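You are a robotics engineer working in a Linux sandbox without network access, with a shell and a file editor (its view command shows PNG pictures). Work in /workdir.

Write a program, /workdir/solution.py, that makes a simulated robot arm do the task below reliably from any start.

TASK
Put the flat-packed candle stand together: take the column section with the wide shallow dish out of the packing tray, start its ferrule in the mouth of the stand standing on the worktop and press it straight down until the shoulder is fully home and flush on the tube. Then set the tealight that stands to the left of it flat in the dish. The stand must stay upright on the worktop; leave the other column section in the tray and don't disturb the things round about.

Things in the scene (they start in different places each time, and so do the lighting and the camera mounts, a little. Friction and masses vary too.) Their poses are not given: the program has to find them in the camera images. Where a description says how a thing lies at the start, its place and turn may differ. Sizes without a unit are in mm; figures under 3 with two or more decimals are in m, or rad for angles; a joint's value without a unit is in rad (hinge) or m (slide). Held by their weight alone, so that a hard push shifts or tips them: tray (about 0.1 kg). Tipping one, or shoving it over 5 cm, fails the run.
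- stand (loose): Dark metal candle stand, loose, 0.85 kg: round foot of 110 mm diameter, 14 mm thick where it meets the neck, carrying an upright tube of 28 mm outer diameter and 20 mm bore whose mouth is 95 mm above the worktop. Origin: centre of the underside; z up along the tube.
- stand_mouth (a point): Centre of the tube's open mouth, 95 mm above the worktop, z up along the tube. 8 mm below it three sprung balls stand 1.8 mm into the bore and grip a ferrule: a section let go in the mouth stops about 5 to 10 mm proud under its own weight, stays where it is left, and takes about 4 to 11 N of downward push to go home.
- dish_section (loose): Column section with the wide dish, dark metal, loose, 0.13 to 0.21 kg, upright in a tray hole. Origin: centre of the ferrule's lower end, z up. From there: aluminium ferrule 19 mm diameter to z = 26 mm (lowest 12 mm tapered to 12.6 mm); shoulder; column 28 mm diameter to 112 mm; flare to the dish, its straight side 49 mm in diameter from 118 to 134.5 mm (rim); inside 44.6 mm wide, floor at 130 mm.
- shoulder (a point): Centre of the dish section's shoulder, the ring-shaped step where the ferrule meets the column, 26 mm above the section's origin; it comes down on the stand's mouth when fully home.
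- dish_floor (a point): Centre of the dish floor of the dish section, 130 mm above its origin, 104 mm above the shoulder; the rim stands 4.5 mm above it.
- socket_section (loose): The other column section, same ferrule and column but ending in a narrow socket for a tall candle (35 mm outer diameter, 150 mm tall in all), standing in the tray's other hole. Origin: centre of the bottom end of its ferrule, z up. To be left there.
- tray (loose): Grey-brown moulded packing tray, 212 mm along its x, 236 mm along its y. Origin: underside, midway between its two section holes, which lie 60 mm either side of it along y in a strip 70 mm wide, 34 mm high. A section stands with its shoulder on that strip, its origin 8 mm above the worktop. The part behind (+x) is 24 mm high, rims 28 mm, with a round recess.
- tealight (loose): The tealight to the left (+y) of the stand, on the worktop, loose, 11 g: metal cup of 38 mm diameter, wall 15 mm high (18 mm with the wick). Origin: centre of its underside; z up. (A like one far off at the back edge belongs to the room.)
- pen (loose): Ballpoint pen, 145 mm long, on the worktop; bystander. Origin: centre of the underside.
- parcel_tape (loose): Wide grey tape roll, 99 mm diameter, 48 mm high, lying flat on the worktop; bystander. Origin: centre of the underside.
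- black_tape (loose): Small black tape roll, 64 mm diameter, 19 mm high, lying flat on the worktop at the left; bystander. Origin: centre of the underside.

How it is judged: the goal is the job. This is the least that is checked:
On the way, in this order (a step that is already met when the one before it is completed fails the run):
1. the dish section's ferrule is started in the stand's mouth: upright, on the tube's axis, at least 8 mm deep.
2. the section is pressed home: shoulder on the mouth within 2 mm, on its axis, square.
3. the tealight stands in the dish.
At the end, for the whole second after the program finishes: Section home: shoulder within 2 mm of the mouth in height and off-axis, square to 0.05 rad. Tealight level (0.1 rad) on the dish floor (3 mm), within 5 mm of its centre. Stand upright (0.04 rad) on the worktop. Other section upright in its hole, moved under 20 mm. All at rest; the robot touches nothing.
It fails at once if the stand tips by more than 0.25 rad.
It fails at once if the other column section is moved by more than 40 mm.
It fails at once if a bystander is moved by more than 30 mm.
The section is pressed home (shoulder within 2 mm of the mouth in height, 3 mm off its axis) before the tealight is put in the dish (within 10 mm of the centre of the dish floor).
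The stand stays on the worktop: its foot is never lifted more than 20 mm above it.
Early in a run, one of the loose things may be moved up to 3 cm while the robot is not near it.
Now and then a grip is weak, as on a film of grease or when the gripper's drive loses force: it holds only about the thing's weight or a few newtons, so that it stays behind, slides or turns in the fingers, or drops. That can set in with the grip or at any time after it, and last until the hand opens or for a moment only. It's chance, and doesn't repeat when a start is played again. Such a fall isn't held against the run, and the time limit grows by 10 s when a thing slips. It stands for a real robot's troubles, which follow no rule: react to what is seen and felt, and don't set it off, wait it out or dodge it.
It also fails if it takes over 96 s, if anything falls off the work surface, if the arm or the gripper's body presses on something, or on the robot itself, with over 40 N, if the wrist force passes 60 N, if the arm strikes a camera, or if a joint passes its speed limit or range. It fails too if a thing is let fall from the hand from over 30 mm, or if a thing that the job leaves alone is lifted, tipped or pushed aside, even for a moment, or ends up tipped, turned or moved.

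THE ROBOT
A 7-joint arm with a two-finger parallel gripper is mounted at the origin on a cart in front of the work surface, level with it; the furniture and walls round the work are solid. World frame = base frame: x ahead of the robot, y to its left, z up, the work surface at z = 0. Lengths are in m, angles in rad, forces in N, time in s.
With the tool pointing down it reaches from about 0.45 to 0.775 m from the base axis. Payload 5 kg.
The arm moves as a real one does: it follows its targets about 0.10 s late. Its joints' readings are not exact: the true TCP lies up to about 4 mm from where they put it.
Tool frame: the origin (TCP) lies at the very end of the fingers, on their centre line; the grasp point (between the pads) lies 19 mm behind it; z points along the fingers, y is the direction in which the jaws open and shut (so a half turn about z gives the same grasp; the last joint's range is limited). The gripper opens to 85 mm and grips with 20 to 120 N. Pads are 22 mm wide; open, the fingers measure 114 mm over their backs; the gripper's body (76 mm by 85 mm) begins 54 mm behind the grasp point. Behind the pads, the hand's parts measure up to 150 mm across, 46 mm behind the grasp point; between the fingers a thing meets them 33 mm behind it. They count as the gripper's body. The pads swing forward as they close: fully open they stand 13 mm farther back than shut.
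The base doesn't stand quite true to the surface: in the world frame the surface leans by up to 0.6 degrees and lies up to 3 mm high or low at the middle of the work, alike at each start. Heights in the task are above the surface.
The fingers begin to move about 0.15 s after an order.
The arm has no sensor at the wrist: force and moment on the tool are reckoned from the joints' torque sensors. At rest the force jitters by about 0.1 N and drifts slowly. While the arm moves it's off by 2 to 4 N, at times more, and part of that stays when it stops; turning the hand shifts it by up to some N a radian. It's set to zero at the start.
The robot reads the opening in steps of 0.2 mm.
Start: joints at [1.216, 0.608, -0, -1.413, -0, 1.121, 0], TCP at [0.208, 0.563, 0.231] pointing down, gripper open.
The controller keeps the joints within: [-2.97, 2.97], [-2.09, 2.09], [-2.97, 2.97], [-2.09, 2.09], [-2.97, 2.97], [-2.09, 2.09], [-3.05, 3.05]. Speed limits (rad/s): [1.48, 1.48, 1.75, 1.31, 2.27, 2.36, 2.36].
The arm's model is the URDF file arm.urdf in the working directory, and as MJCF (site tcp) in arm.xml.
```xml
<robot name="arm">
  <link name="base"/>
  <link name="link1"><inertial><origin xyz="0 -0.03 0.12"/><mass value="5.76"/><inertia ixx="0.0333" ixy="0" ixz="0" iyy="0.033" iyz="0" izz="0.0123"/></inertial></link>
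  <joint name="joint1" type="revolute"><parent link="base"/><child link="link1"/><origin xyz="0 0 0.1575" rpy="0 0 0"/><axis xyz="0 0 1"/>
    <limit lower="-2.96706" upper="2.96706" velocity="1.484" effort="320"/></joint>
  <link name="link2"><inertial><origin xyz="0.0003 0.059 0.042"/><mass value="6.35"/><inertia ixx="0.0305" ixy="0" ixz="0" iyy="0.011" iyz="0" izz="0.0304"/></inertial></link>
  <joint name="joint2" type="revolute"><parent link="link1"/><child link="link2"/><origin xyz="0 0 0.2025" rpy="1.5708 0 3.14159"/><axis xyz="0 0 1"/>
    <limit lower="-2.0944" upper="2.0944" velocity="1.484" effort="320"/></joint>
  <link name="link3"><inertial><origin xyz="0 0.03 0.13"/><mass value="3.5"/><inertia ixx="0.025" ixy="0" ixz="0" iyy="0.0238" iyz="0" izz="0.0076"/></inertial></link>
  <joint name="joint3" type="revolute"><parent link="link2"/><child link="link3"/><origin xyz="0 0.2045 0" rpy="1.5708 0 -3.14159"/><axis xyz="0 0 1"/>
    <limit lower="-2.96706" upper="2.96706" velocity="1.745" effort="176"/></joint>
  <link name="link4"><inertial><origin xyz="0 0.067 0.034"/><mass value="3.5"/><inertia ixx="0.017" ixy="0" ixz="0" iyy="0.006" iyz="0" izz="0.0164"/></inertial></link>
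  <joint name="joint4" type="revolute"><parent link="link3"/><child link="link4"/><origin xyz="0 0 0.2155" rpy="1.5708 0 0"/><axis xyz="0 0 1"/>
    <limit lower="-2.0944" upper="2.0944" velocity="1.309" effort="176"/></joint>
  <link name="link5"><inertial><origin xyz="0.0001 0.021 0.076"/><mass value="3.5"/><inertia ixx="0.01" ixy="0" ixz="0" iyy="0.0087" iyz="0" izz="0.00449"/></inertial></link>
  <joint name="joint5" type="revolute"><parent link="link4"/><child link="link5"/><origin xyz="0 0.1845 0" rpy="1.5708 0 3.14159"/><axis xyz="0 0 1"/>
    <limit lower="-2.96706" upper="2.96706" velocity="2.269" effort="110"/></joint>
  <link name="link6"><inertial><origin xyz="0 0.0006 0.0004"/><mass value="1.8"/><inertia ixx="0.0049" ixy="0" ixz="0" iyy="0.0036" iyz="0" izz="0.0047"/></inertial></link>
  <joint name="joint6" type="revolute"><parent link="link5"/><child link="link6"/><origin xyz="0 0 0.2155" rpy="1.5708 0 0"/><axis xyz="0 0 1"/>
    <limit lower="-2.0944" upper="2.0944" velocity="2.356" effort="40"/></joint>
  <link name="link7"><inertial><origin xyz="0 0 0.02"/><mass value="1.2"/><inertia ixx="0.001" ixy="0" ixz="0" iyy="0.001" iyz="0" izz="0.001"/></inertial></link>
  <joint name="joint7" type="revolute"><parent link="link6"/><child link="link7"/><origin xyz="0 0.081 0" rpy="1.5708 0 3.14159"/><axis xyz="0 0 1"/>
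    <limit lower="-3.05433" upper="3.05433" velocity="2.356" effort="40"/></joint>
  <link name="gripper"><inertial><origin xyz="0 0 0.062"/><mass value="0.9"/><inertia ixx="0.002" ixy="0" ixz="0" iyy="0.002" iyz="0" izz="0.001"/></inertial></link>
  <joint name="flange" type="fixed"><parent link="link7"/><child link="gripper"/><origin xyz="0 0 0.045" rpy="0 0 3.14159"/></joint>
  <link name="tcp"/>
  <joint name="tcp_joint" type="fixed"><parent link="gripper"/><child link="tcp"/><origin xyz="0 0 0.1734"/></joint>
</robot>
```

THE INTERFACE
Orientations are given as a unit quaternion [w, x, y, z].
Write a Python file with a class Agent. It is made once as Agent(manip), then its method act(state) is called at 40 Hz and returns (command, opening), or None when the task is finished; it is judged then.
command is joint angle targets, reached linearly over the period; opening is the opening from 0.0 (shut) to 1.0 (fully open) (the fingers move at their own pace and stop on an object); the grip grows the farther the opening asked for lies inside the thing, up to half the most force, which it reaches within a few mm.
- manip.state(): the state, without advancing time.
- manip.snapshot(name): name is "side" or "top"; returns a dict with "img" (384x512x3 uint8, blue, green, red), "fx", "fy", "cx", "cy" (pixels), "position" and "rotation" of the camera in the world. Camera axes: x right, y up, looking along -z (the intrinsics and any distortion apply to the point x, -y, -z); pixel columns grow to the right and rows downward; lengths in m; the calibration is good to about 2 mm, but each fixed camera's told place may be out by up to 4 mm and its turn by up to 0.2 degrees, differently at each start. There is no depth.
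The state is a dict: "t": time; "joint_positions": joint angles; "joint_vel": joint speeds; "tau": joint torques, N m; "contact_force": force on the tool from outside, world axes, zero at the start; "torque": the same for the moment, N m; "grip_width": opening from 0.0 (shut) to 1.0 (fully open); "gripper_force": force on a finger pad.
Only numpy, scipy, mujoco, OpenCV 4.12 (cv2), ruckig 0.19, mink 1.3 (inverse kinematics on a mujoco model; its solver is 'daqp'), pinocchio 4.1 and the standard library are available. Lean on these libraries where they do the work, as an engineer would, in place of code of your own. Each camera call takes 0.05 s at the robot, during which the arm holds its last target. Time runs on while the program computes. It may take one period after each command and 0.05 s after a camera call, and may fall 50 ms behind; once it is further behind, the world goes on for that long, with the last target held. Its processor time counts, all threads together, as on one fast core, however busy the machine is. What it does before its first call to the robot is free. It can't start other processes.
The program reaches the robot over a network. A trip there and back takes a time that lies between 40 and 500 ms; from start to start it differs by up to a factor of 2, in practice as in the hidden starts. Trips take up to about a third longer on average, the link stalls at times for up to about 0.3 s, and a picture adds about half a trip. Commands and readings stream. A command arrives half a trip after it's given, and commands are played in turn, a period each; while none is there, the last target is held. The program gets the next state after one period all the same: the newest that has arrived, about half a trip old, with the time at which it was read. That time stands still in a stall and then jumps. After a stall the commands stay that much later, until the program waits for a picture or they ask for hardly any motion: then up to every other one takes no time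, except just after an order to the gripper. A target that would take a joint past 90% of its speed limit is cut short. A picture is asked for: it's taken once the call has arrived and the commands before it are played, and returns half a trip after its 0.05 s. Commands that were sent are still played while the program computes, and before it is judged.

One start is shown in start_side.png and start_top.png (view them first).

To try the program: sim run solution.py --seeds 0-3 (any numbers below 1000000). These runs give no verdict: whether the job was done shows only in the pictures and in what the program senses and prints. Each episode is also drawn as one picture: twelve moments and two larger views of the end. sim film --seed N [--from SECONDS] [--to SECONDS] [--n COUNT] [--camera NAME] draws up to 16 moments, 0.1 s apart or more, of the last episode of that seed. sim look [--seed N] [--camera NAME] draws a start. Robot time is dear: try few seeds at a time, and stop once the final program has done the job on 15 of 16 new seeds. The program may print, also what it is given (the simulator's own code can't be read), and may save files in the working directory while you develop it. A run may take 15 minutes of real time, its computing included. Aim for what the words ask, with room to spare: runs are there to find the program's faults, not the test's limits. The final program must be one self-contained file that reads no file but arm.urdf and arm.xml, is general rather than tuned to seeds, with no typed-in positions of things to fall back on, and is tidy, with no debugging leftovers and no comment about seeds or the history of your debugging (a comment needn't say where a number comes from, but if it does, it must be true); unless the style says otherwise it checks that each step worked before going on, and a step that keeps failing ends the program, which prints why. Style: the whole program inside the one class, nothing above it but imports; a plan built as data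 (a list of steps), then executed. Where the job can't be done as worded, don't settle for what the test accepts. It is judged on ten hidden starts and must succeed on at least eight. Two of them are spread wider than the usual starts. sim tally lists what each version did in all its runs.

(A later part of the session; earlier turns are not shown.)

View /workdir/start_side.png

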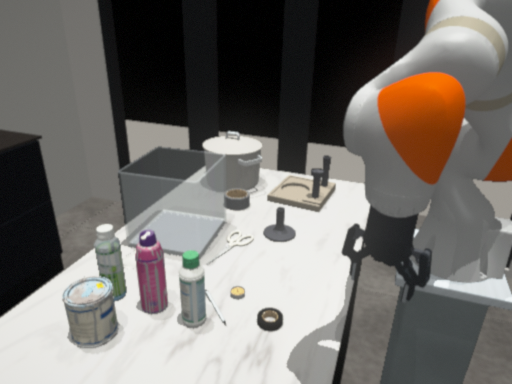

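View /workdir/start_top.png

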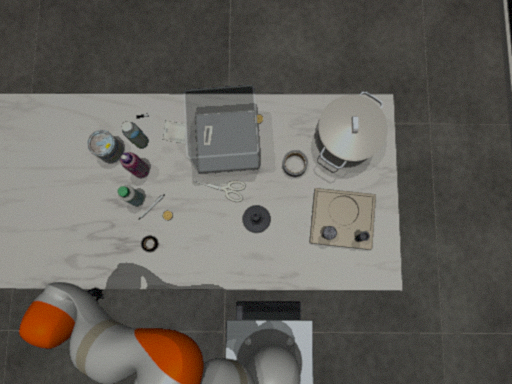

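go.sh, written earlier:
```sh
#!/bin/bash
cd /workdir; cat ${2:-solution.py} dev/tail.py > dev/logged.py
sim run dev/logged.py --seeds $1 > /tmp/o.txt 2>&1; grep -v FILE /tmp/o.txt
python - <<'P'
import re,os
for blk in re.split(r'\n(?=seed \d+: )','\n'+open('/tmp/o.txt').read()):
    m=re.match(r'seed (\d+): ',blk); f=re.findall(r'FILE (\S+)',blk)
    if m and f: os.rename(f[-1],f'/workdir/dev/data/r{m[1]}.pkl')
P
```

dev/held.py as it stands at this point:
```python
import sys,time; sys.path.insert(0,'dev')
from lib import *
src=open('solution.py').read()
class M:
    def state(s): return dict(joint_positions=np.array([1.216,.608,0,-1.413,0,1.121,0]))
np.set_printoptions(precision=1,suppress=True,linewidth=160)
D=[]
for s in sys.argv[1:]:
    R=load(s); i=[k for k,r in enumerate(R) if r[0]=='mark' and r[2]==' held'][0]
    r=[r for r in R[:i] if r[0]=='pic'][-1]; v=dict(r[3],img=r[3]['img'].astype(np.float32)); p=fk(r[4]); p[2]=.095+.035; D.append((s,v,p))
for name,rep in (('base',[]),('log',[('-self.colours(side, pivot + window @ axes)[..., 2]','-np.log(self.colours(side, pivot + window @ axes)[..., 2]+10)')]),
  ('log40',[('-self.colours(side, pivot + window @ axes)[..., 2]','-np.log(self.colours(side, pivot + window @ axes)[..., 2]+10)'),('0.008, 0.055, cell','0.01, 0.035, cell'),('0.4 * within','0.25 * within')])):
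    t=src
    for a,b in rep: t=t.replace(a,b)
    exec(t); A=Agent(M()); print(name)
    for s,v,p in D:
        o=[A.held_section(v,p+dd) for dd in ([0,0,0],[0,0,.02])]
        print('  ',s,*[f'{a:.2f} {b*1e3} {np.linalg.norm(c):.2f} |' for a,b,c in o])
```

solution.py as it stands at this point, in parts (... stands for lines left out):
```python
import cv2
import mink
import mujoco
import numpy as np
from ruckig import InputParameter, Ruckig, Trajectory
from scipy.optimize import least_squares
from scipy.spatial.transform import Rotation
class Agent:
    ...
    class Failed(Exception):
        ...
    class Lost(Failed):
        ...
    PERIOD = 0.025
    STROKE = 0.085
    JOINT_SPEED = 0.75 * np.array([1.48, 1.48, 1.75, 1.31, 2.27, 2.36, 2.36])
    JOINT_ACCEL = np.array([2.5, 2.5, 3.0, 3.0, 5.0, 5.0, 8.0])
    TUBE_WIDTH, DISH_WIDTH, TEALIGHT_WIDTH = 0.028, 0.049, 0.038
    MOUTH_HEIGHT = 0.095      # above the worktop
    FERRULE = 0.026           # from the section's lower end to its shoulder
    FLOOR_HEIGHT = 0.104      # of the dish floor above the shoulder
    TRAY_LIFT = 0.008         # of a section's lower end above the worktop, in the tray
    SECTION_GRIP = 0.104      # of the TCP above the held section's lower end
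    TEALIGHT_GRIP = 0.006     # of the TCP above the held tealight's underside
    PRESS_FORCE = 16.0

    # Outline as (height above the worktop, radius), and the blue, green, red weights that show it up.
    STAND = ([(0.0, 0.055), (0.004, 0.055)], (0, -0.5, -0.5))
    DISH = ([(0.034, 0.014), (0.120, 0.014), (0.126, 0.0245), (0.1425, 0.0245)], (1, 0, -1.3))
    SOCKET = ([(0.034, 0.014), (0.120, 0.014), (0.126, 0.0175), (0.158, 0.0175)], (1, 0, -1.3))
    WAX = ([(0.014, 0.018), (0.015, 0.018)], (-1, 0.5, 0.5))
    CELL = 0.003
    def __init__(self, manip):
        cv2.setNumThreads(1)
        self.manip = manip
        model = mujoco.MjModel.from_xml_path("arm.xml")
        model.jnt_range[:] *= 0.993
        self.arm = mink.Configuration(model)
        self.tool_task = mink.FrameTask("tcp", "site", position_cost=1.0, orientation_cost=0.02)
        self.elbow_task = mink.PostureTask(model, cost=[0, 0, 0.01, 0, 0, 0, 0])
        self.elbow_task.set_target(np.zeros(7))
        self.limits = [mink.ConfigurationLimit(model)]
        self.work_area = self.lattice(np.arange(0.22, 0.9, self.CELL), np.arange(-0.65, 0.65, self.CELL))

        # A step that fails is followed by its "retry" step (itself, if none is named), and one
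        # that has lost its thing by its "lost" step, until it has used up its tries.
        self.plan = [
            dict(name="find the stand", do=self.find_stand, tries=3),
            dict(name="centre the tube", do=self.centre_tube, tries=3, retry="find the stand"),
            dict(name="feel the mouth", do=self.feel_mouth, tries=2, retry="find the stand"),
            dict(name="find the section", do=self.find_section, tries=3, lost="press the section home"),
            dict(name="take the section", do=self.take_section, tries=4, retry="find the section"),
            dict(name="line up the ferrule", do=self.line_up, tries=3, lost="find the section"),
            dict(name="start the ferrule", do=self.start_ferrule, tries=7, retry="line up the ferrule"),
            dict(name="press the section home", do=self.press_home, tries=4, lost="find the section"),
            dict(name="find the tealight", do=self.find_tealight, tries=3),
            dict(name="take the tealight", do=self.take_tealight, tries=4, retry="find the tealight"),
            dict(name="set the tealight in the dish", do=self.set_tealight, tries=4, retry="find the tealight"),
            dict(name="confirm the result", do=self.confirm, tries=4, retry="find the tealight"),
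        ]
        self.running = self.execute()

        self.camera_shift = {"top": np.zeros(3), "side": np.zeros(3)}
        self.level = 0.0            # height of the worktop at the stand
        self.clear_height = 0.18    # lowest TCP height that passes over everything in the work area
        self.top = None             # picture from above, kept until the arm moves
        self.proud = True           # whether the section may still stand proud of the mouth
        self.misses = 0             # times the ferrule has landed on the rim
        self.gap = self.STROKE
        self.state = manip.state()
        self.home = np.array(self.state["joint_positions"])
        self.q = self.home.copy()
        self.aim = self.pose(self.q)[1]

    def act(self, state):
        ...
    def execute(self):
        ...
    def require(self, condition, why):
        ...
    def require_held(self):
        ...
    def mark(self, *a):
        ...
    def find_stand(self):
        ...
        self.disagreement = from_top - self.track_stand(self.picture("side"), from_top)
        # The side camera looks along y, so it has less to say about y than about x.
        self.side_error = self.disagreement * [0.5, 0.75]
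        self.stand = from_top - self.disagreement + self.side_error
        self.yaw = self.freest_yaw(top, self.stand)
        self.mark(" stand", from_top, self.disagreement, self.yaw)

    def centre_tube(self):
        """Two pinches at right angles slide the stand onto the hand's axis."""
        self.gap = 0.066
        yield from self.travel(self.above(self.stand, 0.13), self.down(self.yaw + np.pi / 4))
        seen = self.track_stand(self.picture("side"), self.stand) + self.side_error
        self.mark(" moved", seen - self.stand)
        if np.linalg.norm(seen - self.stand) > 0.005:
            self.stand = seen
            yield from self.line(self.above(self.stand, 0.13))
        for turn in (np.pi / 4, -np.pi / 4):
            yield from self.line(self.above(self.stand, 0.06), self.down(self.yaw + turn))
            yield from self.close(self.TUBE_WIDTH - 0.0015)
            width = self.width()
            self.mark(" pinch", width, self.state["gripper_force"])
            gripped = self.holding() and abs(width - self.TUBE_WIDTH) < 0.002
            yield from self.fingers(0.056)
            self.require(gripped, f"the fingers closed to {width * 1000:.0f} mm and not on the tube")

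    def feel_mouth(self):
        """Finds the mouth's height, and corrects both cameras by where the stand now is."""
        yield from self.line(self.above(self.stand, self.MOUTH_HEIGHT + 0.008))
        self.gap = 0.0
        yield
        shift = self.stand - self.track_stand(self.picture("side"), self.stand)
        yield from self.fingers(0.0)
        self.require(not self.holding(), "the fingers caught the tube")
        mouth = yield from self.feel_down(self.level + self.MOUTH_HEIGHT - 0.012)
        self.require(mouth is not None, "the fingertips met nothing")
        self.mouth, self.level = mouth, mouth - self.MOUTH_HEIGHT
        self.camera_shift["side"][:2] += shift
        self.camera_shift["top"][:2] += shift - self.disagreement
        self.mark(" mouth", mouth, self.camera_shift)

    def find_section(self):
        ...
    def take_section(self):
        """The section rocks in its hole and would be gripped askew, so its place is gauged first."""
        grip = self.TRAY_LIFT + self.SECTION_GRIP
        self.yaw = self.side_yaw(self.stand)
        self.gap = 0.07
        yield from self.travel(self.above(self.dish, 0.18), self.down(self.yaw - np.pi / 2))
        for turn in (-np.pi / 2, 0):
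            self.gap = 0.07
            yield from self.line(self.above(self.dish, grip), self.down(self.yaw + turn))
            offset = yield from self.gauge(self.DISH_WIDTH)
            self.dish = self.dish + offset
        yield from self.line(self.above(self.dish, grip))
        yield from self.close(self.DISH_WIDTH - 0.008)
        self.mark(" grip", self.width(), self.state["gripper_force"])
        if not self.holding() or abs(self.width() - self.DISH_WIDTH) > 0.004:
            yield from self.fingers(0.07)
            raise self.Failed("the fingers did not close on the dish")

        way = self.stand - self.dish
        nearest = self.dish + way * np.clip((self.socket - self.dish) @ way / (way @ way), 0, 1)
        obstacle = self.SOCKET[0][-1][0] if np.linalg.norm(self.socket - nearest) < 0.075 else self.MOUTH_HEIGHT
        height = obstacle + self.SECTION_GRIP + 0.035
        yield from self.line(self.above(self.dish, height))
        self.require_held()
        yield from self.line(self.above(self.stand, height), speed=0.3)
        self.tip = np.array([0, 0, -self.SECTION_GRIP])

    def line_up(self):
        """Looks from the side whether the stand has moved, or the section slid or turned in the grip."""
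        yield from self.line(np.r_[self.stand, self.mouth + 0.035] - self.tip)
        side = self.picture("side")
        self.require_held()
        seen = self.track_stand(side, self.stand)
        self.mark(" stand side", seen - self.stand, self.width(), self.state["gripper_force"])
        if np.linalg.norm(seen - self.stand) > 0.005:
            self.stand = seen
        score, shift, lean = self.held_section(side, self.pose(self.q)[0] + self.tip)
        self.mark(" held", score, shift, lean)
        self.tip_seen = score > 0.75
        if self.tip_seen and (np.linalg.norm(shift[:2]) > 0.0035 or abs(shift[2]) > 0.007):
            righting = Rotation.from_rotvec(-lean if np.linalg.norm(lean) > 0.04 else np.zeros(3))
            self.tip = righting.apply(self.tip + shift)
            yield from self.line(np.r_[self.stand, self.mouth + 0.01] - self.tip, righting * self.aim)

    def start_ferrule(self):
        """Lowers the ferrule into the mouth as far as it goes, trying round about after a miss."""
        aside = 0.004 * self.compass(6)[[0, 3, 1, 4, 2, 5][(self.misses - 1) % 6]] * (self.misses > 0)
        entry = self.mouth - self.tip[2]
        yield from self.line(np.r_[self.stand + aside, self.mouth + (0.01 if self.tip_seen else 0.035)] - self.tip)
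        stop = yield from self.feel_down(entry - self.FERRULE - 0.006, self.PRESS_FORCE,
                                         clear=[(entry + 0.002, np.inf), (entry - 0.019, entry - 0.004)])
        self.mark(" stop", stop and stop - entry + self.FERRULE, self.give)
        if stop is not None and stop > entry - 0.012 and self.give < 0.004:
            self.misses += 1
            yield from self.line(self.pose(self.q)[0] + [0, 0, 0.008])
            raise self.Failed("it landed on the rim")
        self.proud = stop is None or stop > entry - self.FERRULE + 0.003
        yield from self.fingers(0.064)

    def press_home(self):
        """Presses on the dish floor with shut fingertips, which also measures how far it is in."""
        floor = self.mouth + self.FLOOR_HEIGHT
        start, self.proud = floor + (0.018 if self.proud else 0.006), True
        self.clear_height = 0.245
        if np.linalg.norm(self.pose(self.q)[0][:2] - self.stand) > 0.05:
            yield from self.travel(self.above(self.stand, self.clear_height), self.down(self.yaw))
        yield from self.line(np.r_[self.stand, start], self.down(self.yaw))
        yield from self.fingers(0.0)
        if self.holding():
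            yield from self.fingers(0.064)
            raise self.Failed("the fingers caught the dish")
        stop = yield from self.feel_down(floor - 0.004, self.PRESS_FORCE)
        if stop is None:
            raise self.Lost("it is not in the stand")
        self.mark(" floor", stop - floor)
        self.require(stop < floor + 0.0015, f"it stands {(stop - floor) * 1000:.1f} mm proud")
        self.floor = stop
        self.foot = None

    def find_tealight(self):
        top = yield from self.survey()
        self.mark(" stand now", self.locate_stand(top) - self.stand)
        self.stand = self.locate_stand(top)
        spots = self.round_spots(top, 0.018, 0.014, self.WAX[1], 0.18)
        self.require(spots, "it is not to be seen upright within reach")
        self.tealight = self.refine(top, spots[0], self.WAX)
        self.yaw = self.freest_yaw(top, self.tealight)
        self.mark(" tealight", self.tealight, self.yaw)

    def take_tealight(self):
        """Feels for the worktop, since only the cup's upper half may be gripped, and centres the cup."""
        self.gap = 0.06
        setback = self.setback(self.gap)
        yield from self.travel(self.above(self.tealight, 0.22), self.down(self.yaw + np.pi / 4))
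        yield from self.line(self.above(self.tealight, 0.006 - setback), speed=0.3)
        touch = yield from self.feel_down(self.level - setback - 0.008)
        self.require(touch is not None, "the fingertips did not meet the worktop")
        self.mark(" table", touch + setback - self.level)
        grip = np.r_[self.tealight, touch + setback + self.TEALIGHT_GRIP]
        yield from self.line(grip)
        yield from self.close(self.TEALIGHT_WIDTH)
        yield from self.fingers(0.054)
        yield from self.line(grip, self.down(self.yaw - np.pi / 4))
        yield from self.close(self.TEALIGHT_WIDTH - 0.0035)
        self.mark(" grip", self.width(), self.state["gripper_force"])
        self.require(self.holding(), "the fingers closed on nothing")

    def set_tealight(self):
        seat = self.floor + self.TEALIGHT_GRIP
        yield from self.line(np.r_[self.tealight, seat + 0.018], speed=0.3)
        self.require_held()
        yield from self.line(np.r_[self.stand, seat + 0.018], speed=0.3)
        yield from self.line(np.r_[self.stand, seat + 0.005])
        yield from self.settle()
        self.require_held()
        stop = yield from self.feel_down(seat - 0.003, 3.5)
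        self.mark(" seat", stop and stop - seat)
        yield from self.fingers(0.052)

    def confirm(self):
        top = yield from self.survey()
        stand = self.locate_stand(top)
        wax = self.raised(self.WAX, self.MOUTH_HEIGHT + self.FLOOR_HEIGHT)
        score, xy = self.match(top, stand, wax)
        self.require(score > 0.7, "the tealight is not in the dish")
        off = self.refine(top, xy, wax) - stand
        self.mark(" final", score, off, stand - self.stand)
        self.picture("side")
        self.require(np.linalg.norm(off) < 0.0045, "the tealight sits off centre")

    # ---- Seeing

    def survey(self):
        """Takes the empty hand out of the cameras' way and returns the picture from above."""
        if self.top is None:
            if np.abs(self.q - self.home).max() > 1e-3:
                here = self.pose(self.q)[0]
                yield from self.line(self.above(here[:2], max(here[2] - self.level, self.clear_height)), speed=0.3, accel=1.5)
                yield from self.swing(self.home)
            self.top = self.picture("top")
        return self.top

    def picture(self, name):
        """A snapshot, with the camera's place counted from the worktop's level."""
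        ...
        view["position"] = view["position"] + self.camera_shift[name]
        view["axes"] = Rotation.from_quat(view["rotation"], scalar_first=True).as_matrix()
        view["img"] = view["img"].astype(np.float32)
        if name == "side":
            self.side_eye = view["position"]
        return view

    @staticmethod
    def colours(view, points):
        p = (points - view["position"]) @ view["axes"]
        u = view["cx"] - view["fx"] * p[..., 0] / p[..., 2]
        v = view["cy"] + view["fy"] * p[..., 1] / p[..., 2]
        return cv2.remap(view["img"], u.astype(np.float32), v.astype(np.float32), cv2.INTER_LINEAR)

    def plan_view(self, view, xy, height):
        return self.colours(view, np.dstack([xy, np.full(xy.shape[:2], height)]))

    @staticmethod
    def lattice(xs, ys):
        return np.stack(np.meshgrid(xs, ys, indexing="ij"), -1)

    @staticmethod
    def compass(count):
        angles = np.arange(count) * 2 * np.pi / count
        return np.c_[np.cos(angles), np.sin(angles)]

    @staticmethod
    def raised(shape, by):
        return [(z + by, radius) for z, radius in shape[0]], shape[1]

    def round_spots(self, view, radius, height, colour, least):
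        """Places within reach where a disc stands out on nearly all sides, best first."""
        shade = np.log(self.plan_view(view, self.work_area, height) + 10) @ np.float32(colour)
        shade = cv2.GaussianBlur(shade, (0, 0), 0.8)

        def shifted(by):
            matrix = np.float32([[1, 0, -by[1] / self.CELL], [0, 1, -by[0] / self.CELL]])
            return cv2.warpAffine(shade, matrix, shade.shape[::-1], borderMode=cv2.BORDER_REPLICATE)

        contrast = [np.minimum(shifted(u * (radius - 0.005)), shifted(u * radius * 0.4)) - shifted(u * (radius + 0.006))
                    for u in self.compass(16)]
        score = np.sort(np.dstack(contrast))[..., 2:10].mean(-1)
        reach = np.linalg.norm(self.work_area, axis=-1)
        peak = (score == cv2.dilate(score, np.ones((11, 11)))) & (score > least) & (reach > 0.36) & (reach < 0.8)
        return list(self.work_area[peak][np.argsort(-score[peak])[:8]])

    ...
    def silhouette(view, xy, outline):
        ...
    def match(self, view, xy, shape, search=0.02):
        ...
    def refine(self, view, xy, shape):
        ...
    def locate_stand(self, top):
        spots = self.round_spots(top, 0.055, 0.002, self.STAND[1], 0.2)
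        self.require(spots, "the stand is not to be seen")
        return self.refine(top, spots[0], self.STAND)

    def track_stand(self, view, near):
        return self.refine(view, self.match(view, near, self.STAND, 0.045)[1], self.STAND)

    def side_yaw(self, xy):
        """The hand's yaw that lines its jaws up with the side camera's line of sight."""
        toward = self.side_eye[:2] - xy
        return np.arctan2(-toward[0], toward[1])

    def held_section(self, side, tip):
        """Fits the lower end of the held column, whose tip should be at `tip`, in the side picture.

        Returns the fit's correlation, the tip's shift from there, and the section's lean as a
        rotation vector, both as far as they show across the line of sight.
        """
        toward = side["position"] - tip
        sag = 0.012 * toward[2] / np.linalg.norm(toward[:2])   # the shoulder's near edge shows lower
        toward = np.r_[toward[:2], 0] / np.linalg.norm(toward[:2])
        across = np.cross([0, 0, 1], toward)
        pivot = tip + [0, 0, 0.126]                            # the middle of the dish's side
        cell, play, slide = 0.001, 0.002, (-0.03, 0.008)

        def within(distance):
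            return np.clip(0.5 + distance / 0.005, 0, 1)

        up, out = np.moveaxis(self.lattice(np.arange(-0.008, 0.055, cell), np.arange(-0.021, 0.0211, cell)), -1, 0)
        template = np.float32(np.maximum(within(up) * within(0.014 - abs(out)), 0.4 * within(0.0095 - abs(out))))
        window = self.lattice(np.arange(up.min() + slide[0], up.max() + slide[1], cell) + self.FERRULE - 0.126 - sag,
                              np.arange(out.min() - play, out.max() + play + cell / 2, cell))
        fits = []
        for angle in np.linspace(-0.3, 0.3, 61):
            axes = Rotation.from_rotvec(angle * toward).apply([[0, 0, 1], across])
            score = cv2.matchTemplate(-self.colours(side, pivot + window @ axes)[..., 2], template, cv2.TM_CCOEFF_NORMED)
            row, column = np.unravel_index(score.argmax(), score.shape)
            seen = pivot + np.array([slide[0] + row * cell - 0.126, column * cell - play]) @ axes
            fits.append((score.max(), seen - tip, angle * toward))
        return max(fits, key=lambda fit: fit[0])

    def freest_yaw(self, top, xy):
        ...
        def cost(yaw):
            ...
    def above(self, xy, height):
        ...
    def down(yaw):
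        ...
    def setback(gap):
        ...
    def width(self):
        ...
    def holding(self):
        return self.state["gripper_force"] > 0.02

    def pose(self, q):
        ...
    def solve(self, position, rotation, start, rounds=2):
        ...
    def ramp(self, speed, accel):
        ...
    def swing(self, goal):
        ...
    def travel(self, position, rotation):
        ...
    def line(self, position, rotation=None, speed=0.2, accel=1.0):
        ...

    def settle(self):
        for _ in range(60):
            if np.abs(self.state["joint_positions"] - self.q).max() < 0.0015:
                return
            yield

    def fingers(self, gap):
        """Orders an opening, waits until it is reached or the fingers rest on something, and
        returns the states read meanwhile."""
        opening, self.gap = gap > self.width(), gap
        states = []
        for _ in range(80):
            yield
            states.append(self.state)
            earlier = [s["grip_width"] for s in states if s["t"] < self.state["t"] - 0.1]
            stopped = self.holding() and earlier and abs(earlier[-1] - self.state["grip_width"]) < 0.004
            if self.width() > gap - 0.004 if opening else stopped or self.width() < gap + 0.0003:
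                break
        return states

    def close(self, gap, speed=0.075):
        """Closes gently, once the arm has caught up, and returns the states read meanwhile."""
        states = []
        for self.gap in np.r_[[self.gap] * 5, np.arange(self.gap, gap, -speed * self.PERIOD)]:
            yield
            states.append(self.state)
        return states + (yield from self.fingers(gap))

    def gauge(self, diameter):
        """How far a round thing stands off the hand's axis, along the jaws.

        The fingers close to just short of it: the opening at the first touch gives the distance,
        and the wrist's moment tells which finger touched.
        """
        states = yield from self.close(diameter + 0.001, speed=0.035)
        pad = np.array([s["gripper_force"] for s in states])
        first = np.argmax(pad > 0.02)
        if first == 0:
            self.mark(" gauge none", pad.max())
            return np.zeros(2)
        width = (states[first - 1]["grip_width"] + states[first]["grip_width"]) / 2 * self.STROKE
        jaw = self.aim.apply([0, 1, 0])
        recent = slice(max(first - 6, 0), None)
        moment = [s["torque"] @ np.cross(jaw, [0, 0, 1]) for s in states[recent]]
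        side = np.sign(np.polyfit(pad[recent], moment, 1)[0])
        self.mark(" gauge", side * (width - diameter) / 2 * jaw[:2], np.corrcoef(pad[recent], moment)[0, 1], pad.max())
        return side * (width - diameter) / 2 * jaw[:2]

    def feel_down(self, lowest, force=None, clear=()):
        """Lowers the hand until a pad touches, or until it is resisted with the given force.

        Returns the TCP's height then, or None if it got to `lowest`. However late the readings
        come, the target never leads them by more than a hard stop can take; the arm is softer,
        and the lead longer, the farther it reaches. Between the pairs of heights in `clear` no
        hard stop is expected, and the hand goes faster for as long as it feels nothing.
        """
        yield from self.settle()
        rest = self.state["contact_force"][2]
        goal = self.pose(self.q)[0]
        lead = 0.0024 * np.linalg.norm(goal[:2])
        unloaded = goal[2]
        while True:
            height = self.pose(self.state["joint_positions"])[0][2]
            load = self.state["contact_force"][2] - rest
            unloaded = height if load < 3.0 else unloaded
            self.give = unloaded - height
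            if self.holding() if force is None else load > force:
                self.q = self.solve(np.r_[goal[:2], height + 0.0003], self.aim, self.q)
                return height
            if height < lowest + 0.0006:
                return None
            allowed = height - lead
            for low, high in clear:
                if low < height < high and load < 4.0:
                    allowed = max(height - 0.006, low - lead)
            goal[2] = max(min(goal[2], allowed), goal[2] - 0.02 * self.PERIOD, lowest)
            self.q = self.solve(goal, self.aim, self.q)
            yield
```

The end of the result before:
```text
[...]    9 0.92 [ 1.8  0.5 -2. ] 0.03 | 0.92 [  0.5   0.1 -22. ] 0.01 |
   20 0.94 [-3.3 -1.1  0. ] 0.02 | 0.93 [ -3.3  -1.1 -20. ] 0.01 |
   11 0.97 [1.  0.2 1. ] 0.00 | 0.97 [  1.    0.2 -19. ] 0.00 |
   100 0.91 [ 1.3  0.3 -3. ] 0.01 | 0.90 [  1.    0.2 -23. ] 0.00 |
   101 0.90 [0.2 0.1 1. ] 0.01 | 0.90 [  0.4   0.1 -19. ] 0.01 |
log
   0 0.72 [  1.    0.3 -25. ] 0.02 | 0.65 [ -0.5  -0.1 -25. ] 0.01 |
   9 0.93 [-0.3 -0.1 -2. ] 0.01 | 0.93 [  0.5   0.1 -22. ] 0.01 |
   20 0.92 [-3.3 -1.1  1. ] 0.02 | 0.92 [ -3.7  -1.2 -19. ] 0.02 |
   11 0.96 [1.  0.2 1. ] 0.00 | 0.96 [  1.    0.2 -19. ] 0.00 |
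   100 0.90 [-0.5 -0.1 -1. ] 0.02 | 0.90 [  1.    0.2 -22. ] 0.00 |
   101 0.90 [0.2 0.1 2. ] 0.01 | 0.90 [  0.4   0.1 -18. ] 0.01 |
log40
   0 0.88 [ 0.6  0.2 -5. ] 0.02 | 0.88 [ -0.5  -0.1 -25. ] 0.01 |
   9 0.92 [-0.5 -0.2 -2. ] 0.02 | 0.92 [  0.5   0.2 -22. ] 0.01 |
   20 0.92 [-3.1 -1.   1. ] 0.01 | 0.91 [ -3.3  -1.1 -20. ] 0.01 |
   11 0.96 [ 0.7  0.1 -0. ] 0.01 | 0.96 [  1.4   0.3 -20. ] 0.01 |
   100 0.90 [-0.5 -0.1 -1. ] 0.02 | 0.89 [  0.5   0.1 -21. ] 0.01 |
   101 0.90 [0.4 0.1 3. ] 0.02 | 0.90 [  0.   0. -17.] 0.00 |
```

```bash
cd /workdir; python - <<'E'
s=open('solution.py').read()
def cut(a,b,new):
    global s
    i=s.index(a); j=s.index(b,i); s=s[:i]+new+s[j:]
def rep(a,b):
    global s
    assert a in s,a
    s=s.replace(a,b)
rep('''            score = cv2.matchTemplate(-self.colours(side, pivot + window @ axes)[..., 2], template, cv2.TM_CCOEFF_NORMED)''','''            darkness = -np.log(self.colours(side, pivot + window @ axes)[..., 2] + 10)
            score = cv2.matchTemplate(darkness, template, cv2.TM_CCOEFF_NORMED)''')
rep('-0.008, 0.055, cell','-0.01, 0.035, cell'); rep('0.4 * within','0.25 * within'); rep('score > 0.75','score > 0.8')
rep("    PRESS_FORCE = 16.0\n","    FIRST_TOUCH = 0.0012      # by which the opening exceeds a thing's width as the pads first feel it\n    PRESS_FORCE = 16.0\n")
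cut("    def centre_tube","    def feel_mouth",'''    def centre_tube(self):
        """Two pinches at right angles slide the stand onto the hand's axis."""
        self.gap = self.STROKE
        hover = self.MOUTH_HEIGHT + 0.012 - self.setback(self.gap)
        yield from self.travel(self.above(self.stand, hover + 0.035), self.down(self.yaw + np.pi / 4))
        yield from self.line(self.above(self.stand, hover))
        seen = self.track_stand(self.picture("side"), self.stand) + self.side_error
        self.mark(" moved", seen - self.stand)
        if np.linalg.norm(seen - self.stand) > 0.005:
            self.stand = seen
            yield from self.line(self.above(self.stand, hover))
        for turn in (np.pi / 4, -np.pi / 4):
            yield from self.line(self.above(self.stand, 0.06), self.down(self.yaw + turn))
            self.gap = 0.056
            yield from self.close(self.TUBE_WIDTH - 0.003)
            width = self.width()
            self.mark(" pinch", width, self.state["gripper_force"])
            yield from self.fingers(0.056)
            self.require(abs(width - self.TUBE_WIDTH) < 0.0018, f"the fingers closed to {width * 1000:.0f} mm, not on the tube")

''')
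rep('''        yield from self.fingers(0.0)
        self.require(not self.holding(), "the fingers caught the tube")
''','''        yield from self.fingers(0.0)
        if self.holding():
            yield from self.fingers(0.056)
            raise self.Failed("the fingers caught the tube")
        top_shift = shift - self.disagreement
        self.require(np.linalg.norm(top_shift) < 0.018, "the stand is not seen where it was felt")
''')
rep('+= shift - self.disagreement','+= top_shift')
rep('''        self.gap = 0.07
        yield from self.travel(self.above(self.dish, 0.18), self.down(self.yaw - np.pi / 2))
        for turn in (-np.pi / 2, 0):
            self.gap = 0.07
            yield from self.line(self.above(self.dish, grip), self.down(self.yaw + turn))
            offset = yield from self.gauge(self.DISH_WIDTH)
            self.dish = self.dish + offset
        yield from self.line(self.above(self.dish, grip))
''','''        self.dish = yield from self.gauge_dish(self.dish, grip)
''')
rep("yield from self.feel_down(entry - self.FERRULE - 0.006, self.PRESS_FORCE,","yield from self.feel_down(min(entry, self.mouth + self.SECTION_GRIP) - self.FERRULE - 0.006, self.PRESS_FORCE,")
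rep("        self.foot = None\n","")
rep('''do=self.set_tealight, tries=4, retry="find the tealight")''','''do=self.set_tealight, tries=4, retry="find the tealight",
                 lost="confirm the result")''')
rep('''        self.misses = 0 ''','''        self.dish_lean = np.zeros(2)  # of the seated dish from the stand's foot, once it has been gauged
        self.misses = 0 ''')
cut("    def find_tealight","    # ---- Seeing",'''    def find_tealight(self):
        top = yield from self.survey()
        self.mark(" stand now", self.locate_stand(top) - self.stand)
        self.stand = self.locate_stand(top)
        self.tealight = None
        if self.wax_on_dish(top) is None:
            spots = self.round_spots(top, 0.018, 0.014, self.WAX[1], 0.18)
            self.require(spots, "it is not to be seen upright within reach")
            self.tealight = self.refine(top, spots[0], self.WAX)
            self.yaw = self.freest_yaw(top, self.tealight)
        self.mark(" tealight", self.tealight, self.yaw)

    def take_tealight(self):
        """Centres the cup in the hand and grips its upper half, on the worktop or askew on the dish."""
        if self.tealight is None:
            self.yaw = 0.0
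            dish = yield from self.gauge_dish(self.stand, self.floor - self.level - 0.012)
            self.dish_lean = dish - self.stand
            yield from self.fingers(0.066)
            grip = np.r_[dish, self.floor + self.TEALIGHT_GRIP]
        else:
            self.gap = 0.06
            setback = self.setback(self.gap)
            yield from self.travel(self.above(self.tealight, 0.22), self.down(self.yaw + np.pi / 4))
            yield from self.line(self.above(self.tealight, 0.006 - setback), speed=0.3)
            touch = yield from self.feel_down(self.level - setback - 0.008)
            self.require(touch is not None, "the fingertips did not meet the worktop")
            self.mark(" table", touch + setback - self.level)
            grip = np.r_[self.tealight, touch + setback + self.TEALIGHT_GRIP]
        yield from self.line(grip, self.down(self.yaw + np.pi / 4))
        yield from self.close(self.TEALIGHT_WIDTH + self.FIRST_TOUCH)
        yield from self.fingers(0.054)
        yield from self.line(grip, self.down(self.yaw - np.pi / 4))
        yield from self.close(self.TEALIGHT_WIDTH - 0.0035)
        self.mark(" grip", self.width(), self.state["gripper_force"])
        self.require(self.holding(), "the fingers closed on nothing")

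    def set_tealight(self):
        seat = np.r_[self.stand + self.dish_lean, self.floor + self.TEALIGHT_GRIP]
        yield from self.line(np.r_[self.pose(self.q)[0][:2], seat[2] + 0.018], speed=0.3)
        self.require_held()
        yield from self.line(seat + [0, 0, 0.018], speed=0.3)
        yield from self.line(seat + [0, 0, 0.005])
        yield from self.settle()
        self.require_held()
        stop = yield from self.feel_down(seat[2] - 0.003, 3.0)
        self.mark(" seat", stop and stop - seat[2], self.state["gripper_force"])
        yield from self.fingers(0.052)
        self.require(stop is None or stop < seat[2] + 0.0025, "it met the dish's rim")

    def confirm(self):
        top = yield from self.survey()
        wax = self.wax_on_dish(top)
        self.require(wax is not None, "the tealight is not in the dish")
        off = wax - self.locate_stand(top) - self.dish_lean
        self.mark(" final", off, self.locate_stand(top) - self.stand)
        self.picture("side")
        self.require(np.linalg.norm(off) < 0.004, "the tealight sits off centre")

''')
rep('''    def side_yaw(self''','''    def wax_on_dish(self, top):
        """Where the tealight is seen on top of the assembled stand, or None."""
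        outline, colour = self.WAX
        wax = [(z + self.MOUTH_HEIGHT + self.FLOOR_HEIGHT, radius) for z, radius in outline], colour
        score, xy = self.match(top, self.stand, wax)
        return self.refine(top, xy, wax) if score > 0.8 else None

    def side_yaw(self''')
cut("    @staticmethod\n    def raised","    def round_spots","")
cut("    def fingers(self","    def close(",'''    def fingers(self, gap):
        """Orders an opening and waits until it is reached or the fingers rest on something.

        Returns the states read meanwhile.
        """
        opening, self.gap = gap > self.width(), gap
        states = []
        for waited in np.arange(0, 2, self.PERIOD):
            yield
            states.append(self.state)
            earlier = [s["grip_width"] for s in states if s["t"] < self.state["t"] - 0.1]
            still = earlier and abs(earlier[-1] - self.state["grip_width"]) < 0.004
            gripping = still and self.state["gripper_force"] > (10 if waited < 1 else 0)
            if self.width() > gap - 0.004 if opening else gripping or self.width() < gap + 0.0003:
                break
        return states

''')
cut("    def gauge(self","    def feel_down",'''    def gauge_dish(self, xy, height):
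        """Feels for the dish near xy in two directions, ends centred on it, and returns its place.

        The fingers close to just short of it: the opening at the first touch tells how far it
        stands off the hand's axis, and the moment on the wrist tells to which side.
        """
        width = self.DISH_WIDTH + self.FIRST_TOUCH
        self.gap = 0.075
        yield from self.travel(self.above(xy, self.clear_height), self.down(self.yaw - np.pi / 2))
        for turn in (-np.pi / 2, 0):
            yield from self.line(self.above(xy, height), self.down(self.yaw + turn))
            self.gap = 0.068
            states = yield from self.close(width + 0.0005, speed=0.035)
            first = np.argmax([s["gripper_force"] > 0.005 for s in states])
            if first > 0:
                jaw = self.aim.apply([0, 1, 0])
                moment = np.array([s["torque"] @ np.cross(jaw, [0, 0, 1]) for s in states])
                change = moment[first:].mean() - moment[max(first - 8, 0):first].mean()
                opening = (states[first - 1]["grip_width"] + states[first]["grip_width"]) / 2 * self.STROKE
                xy = xy + np.sign(change) * (opening - width) / 2 * jaw[:2]
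                self.mark(" gauge", np.sign(change) * (opening - width) / 2 * jaw[:2], change)
            self.gap = 0.07 if turn else self.gap
        yield from self.line(self.above(xy, height))
        return xy

''')
rep('gripper_force"] > 0.02','gripper_force"] > 0.005')
open('solution.py','w').write(s)
E
time dev/go.sh 102,103,104,105,106,107,108,109
```

```text
seed 102: ran (57.31 s, 0.7 s of it while the program computed)
  peaks (forces smoothed over 0.04 s; joint_speed as a share of its limit): {'wrist_N': 34.11, 'joint_speed': 0.75}
  printed:
    0.0 find the stand
    0.0  stand [0.4574 0.0484] [0.0042 0.0121] 0.0994
    0.0 centre the tube
    3.3  moved [-0.0007 -0.0012]
    5.3  pinch 0.0268 58.2614
    8.2  pinch 0.0268 58.6656
    8.8 feel the mouth
    13.4  mouth 0.093 {'top': array([-0.0022, -0.0032,  0.    ]), 'side': array([0.002, 0.009, 0.   ])}
    13.4 find the section
    15.6  stand seen [-0.0212 -0.0038]
    15.6  dish [ 0.5256 -0.1485] [ 0.517 -0.269] 1.7687272
    15.6 take the section
    19.6  gauge [-0.0021 -0.0004] 0.0813
    21.9  gauge [ 0.0005 -0.0029] 0.0269
    22.9  grip 0.0475 59.7595
    24.9 line up the ferrule
    25.0  stand side [-0.0002 -0.0002] 0.0475 61.8194
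    25.0  held 0.8597214 [ 0.0007  0.0001 -0.002 ] [-0.0018  0.0098  0.    ]
    25.0 start the ferrule
    32.8  stop -0.0011 0.0122
    33.3 press the section home
    36.9  floor -0.0001
    36.9 find the tealight
    38.9  stand now [0.0003 0.0003]
    38.9  tealight [0.4224 0.3064] 0.6275
    38.9 take the tealight
    44.2  table -0.0011
    48.0  grip 0.0354 40.1805
    48.0 set the tealight in the dish
    52.7  seat 0.0009 39.948
    53.1 confirm the result
    55.2  final [0.0011 0.0018] [0.     0.0001]
    The stand is assembled and the tealight is in its dish.
seed 103: ran (50.77 s, 0.33 s of it while the program computed)
  peaks (forces smoothed over 0.04 s; joint_speed as a share of its limit): {'wrist_N': 32.87, 'joint_speed': 0.75}
  printed:
    0.0 find the stand
    0.0  stand [0.4942 0.1134] [0.0027 0.0055] 0.2236
    0.0 centre the tube
    2.6  moved [-0.0005 -0.0014]
    4.4  pinch 0.0268 58.1205
    7.1  pinch 0.0268 58.3559
    7.6 feel the mouth
    11.4  mouth 0.0928 {'top': array([ 0.0011, -0.0092,  0.    ]), 'side': array([ 0.0038, -0.0037,  0.    ])}
    11.4 find the section
    13.4  stand seen [0.0002 0.0006]
    13.4  dish [ 0.5052 -0.1116] [ 0.515 -0.229] 1.898617
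    13.4 take the section
    19.6  gauge [ 0.0004 -0.0016] 0.0049
    20.6  grip 0.0475 59.7499
    22.7 line up the ferrule
    22.8  stand side [0.0001 0.0007] 0.0473 61.746
    22.8  held 0.91551673 [0.001  0.0003 0.003 ] [-0.  0.  0.]
    22.8 start the ferrule
    28.7  stop -0.0007 0.0126
    29.2 press the section home
    32.0  floor 0.0003
    32.0 find the tealight
    33.9  stand now [0.0002 0.0007]
    33.9  tealight [0.3729 0.2491] 0.5889
    33.9 take the tealight
    38.7  table -0.0011
    42.5  grip 0.035 23.2293
    42.5 set the tealight in the dish
    46.5  seat 0.0008 23.3167
    46.9 confirm the result
    48.8  final [-0.0009  0.0008] [ 0.0001 -0.    ]
    The stand is assembled and the tealight is in its dish.
seed 104: ran (66.67 s, 0.33 s of it while the program computed)
  peaks (forces smoothed over 0.04 s; joint_speed as a share of its limit): {'wrist_N': 21.41, 'joint_speed': 0.75}
  printed:
    0.0 find the stand
    0.0  stand [0.4885 0.0186] [-0.0031  0.0008] 0.0375
    0.0 centre the tube
    2.8  moved [-0.0005 -0.0012]
    4.6  pinch 0.0268 58.0314
    7.4  pinch 0.0268 59.4158
    7.9 feel the mouth
    11.7  mouth 0.0934 {'top': array([ 0.0068, -0.0008,  0.    ]), 'side': array([0.0037, 0.    , 0.    ])}
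    11.7 find the section
    13.9  stand seen [0.0006 0.0016]
    13.9  dish [ 0.5227 -0.3196] [ 0.513 -0.199] 1.7792714
    13.9 take the section
    18.1  gauge [-0.0021 -0.0005] 0.0337
    20.3  gauge [ 0.0006 -0.0025] 0.0809
    21.2  grip 0.0475 60.3901
    24.0 line up the ferrule
    24.6  stand side [0.0004 0.0003] 0.0473 61.8572
    24.6  held 0.8499957 [-0.0279 -0.0063 -0.0253] [-0.044   0.1951  0.    ]
    25.4 start the ferrule
    38.1  stop -0.0297 0.0208
    38.5 press the section home
    Could not press the section home: it is not in the stand. Next: find the section.
    42.3 find the section
    44.4  stand seen [0.0006 0.0016]
    Could not find the section: it is not to be seen standing in the tray. Next: press the section home.
    44.4 press the section home
    Could not press the section home: it is not in the stand. Next: find the section.
    52.6 find the section
    54.7  stand seen [0.0006 0.0016]
    Could not find the section: it is not to be seen standing in the tray. Next: press the section home.
    54.7 press the section home
    Could not press the section home: it is not in the stand. Next: find the section.
    62.8 find the section
    64.9  stand seen [0.0006 0.0016]
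    Giving up: could not find the section: it is not to be seen standing in the tray.
seed 105: ran (52.78 s, 0.32 s of it while the program computed)
  peaks (forces smoothed over 0.04 s; joint_speed as a share of its limit): {'wrist_N': 32.7, 'joint_speed': 0.75}
  printed:
    0.0 find the stand
    0.0  stand [0.4798 0.1008] [0.0045 0.011 ] 0.2025
    0.0 centre the tube
    2.7  moved [-0.0001 -0.0009]
    4.5  pinch 0.0268 57.8722
    7.3  pinch 0.0268 58.0418
    7.8 feel the mouth
    12.1  mouth 0.0929 {'top': array([-0.0013, -0.0078,  0.    ]), 'side': array([0.0031, 0.0033, 0.    ])}
    12.1 find the section
    14.2  stand seen [0.0004 0.0011]
    14.2  dish [ 0.4597 -0.2035] [ 0.489 -0.319] 1.8700037
    14.2 take the section
    18.3  gauge [-0.0004 -0.0001] 0.0391
    20.6  gauge [ 0.0008 -0.0032] 0.0625
    21.5  grip 0.0473 59.7039
    23.9 line up the ferrule
    23.9  stand side [0.0003 0.0003] 0.0473 61.8327
    23.9  held 0.89915055 [0.0017 0.0004 0.002 ] [ 0.0071 -0.0291 -0.    ]
    23.9 start the ferrule
    30.6  stop -0.0009 0.0146
    31.0 press the section home
    34.1  floor 0.0
    34.1 find the tealight
    36.1  stand now [0.0005 0.0012]
    36.1  tealight [0.4491 0.2977] 0.5853
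    36.1 take the tealight
    40.8  table -0.0008
    44.4  grip 0.0354 38.9912
    44.4 set the tealight in the dish
    48.4  seat 0.0014 32.0701
    48.8 confirm the result
    50.8  final [0.0004 0.0014] [-0.0001 -0.    ]
    The stand is assembled and the tealight is in its dish.
seed 106: ran (60.34 s, 0.16 s of it while the program computed)
  peaks (forces smoothed over 0.04 s; joint_speed as a share of its limit): {'wrist_N': 34.99, 'joint_speed': 0.75}
  printed:
    0.0 find the stand
    0.0  stand [0.4706 0.0112] [-0.005   0.0024] 0.0225
    0.0 centre the tube
    2.8  moved [0.0008 0.0011]
    5.1  pinch 0.0268 58.25
    8.2  pinch 0.0268 58.1457
    8.8 feel the mouth
    13.5  mouth 0.0933 {'top': array([ 0.003, -0.001,  0.   ]), 'side': array([-0.002 ,  0.0014,  0.    ])}
    13.5 find the section
    15.7  stand seen [-0.0006 -0.0013]
    15.7  dish [ 0.4999 -0.2624] [ 0.458 -0.151] 1.8562435
    15.7 take the section
    22.6  gauge [ 0.0001 -0.0004] 0.0104
    23.5  grip 0.0473 60.3421
    26.1 line up the ferrule
    26.7  stand side [ 0.0002 -0.0005] 0.0473 61.7668
    26.7  held 0.9181314 [-0.0027 -0.0006  0.002 ] [-0.0065  0.0293  0.    ]
    26.7 start the ferrule
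    34.9  stop -0.0012 0.0133
    35.4 press the section home
    38.9  floor 0.0
    38.9 find the tealight
    41.0  stand now [-0.0006 -0.0013]
    41.0  tealight [0.3711 0.2078] 0.5104
    41.0 take the tealight
    47.1  table -0.0014
    51.0  grip 0.0352 34.2773
    51.0 set the tealight in the dish
    55.5  seat 0.0008 34.112
    56.0 confirm the result
    58.1  final [-0.001  -0.0013] [ 0.0003 -0.0001]
    The stand is assembled and the tealight is in its dish.
seed 107: ran (54.17 s, 0.19 s of it while the program computed)
  peaks (forces smoothed over 0.04 s; joint_speed as a share of its limit): {'wrist_N': 34.53, 'joint_speed': 0.75}
  printed:
    0.0 find the stand
    0.0  stand [ 0.5273 -0.0007] [-0.0019 -0.0048] 0.0009
    0.0 centre the tube
    2.8  moved [-0.0005 -0.0009]
    4.7  pinch 0.0268 58.1289
    7.5  pinch 0.0268 58.1728
    8.1 feel the mouth
    11.9  mouth 0.0938 {'top': array([0.0011, 0.0009, 0.    ]), 'side': array([-0.0008, -0.0039,  0.    ])}
    11.9 find the section
    14.2  stand seen [ 0.0021 -0.021 ]
    14.2  dish [ 0.4978 -0.3414] [ 0.416 -0.253] 1.7998825
    14.2 take the section
    18.4  gauge [-0.003  -0.0008] 0.0292
    20.7  gauge [ 0.0002 -0.0009] 0.0037
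    21.5  grip 0.0475 60.0662
    23.9 line up the ferrule
    24.0  stand side [-0. -0.] 0.0473 61.8361
    24.0  held 0.885634 [0.001  0.0003 0.    ] [-0.  0.  0.]
    24.0 start the ferrule
    30.6  stop -0.0008 0.0144
    31.0 press the section home
    34.1  floor 0.0
    34.1 find the tealight
    36.3  stand now [0.0006 0.0001]
    36.3  tealight [0.4577 0.1411] 0.2991
    36.3 take the tealight
    41.7  table -0.001
    45.4  grip 0.0352 36.0742
    45.4 set the tealight in the dish
    49.5  seat 0.0008 36.2184
    49.9 confirm the result
    52.1  final [-0.0005  0.0002] [-0.      0.0001]
    The stand is assembled and the tealight is in its dish.
seed 108: ran (55.43 s, 0.1 s of it while the program computed)
  peaks (forces smoothed over 0.04 s; joint_speed as a share of its limit): {'wrist_N': 30.72, 'joint_speed': 0.75}
  printed:
    0.0 find the stand
    0.0  stand [ 0.4623 -0.0267] [-0.0019 -0.0081] -0.0532
    0.0 centre the tube
    2.7  moved [-0.0003 -0.0003]
    4.6  pinch 0.0268 58.2304
    7.4  pinch 0.0268 58.4764
    7.9 feel the mouth
    12.0  mouth 0.0933 {'top': array([0.0015, 0.002 , 0.    ]), 'side': array([-0.0004, -0.0061,  0.    ])}
    12.0 find the section
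    14.3  stand seen [-0.0217 -0.0113]
    14.3  dish [ 0.3716 -0.2815] [ 0.371 -0.401] 1.9237671
    14.3 take the section
    18.6  gauge [-0.0009 -0.0002] 0.0257
    21.5  grip 0.0473 59.3187
    23.7 line up the ferrule
    23.8  stand side [0.0003 0.0005] 0.0473 61.7835
    23.8  held 0.93548095 [-0.0012 -0.0002  0.002 ] [-0.0019  0.0098  0.    ]
    23.8 start the ferrule
    31.3  stop -0.0002 0.0163
    31.7 press the section home
    35.0  floor -0.0001
    35.0 find the tealight
    37.2  stand now [0. 0.]
    37.2  tealight [0.3592 0.2939] 0.9475
    37.2 take the tealight
    42.5  table -0.0019
    46.1  grip 0.0354 40.5414
    46.1 set the tealight in the dish
    50.8  seat 0.0009 40.315
    51.2 confirm the result
    53.4  final [0.0003 0.0005] [0.     0.0002]
    The stand is assembled and the tealight is in its dish.
seed 109: ran (65.17 s, 0.41 s of it while the program computed)
  peaks (forces smoothed over 0.04 s; joint_speed as a share of its limit): {'wrist_N': 28.72, 'joint_speed': 0.75}
  printed:
    0.0 find the stand
    0.0  stand [ 0.5956 -0.0147] [-0.0007 -0.0141] -0.0187
    0.0 centre the tube
    2.8  moved [ 0.0003 -0.0017]
    4.6  pinch 0.0268 58.2645
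    7.4  pinch 0.0268 58.1561
    8.0 feel the mouth
    11.2  mouth 0.0943 {'top': array([0.0036, 0.0071, 0.    ]), 'side': array([ 0.0029, -0.007 ,  0.    ])}
    11.2 find the section
    13.5  stand seen [-0.0004  0.002 ]
    13.5  dish [ 0.4166 -0.3145] [ 0.452 -0.201] 1.9302151
    13.5 take the section
    17.8  gauge [-0.0013 -0.0004] 0.0048
    20.0  gauge [ 0.0001 -0.0005] 0.0058
    20.8  grip 0.0473 60.1915
    23.7 line up the ferrule
    24.3  stand side [0.0004 0.0012] 0.0473 61.8628
    24.3  held 0.8947926 [-0.0007 -0.0002  0.002 ] [ 0.003  -0.0096 -0.    ]
    24.3 start the ferrule
    31.2  stop 0.0005 0.0205
    31.7 press the section home
    34.5  floor 0.0002
    34.5 find the tealight
    36.6  stand now [ 0.0005 -0.0005]
    36.6  tealight [0.5043 0.2301] 0.4281
    36.6 take the tealight
    41.6  table -0.0015
    45.2  grip 0.0354 39.5394
    45.2 set the tealight in the dish
    Could not set the tealight in the dish: it slid out of the fingers. Next: confirm the result.
    46.4 confirm the result
    Could not confirm the result: the tealight is not in the dish. Next: find the tealight.
    48.0 find the tealight
    48.0  stand now [0.0001 0.    ]
    48.0  tealight [0.5011 0.23  ] 0.4303
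    48.0 take the tealight
    52.9  table -0.0015
    56.6  grip 0.0354 39.5299
    56.6 set the tealight in the dish
    60.6  seat 0.001 39.4666
    61.0 confirm the result
    63.2  final [-0.0015  0.0034] [-0.0002  0.0001]
    The stand is assembled and the tealight is in its dish.
seed 102 drawn, picture: /workdir/pics/film_26_102.png
seed 103 drawn, picture: /workdir/pics/film_26_103.png
seed 104 drawn, picture: /workdir/pics/film_26_104.png
seed 105 drawn, picture: /workdir/pics/film_26_105.png
seed 106 drawn, picture: /workdir/pics/film_26_106.png
seed 107 drawn, picture: /workdir/pics/film_26_107.png
seed 108 drawn, picture: /workdir/pics/film_26_108.png
seed 109 drawn, picture: /workdir/pics/film_26_109.png
8 run

real	5m46.477s
user	0m0.108s
sys	0m0.027s
```

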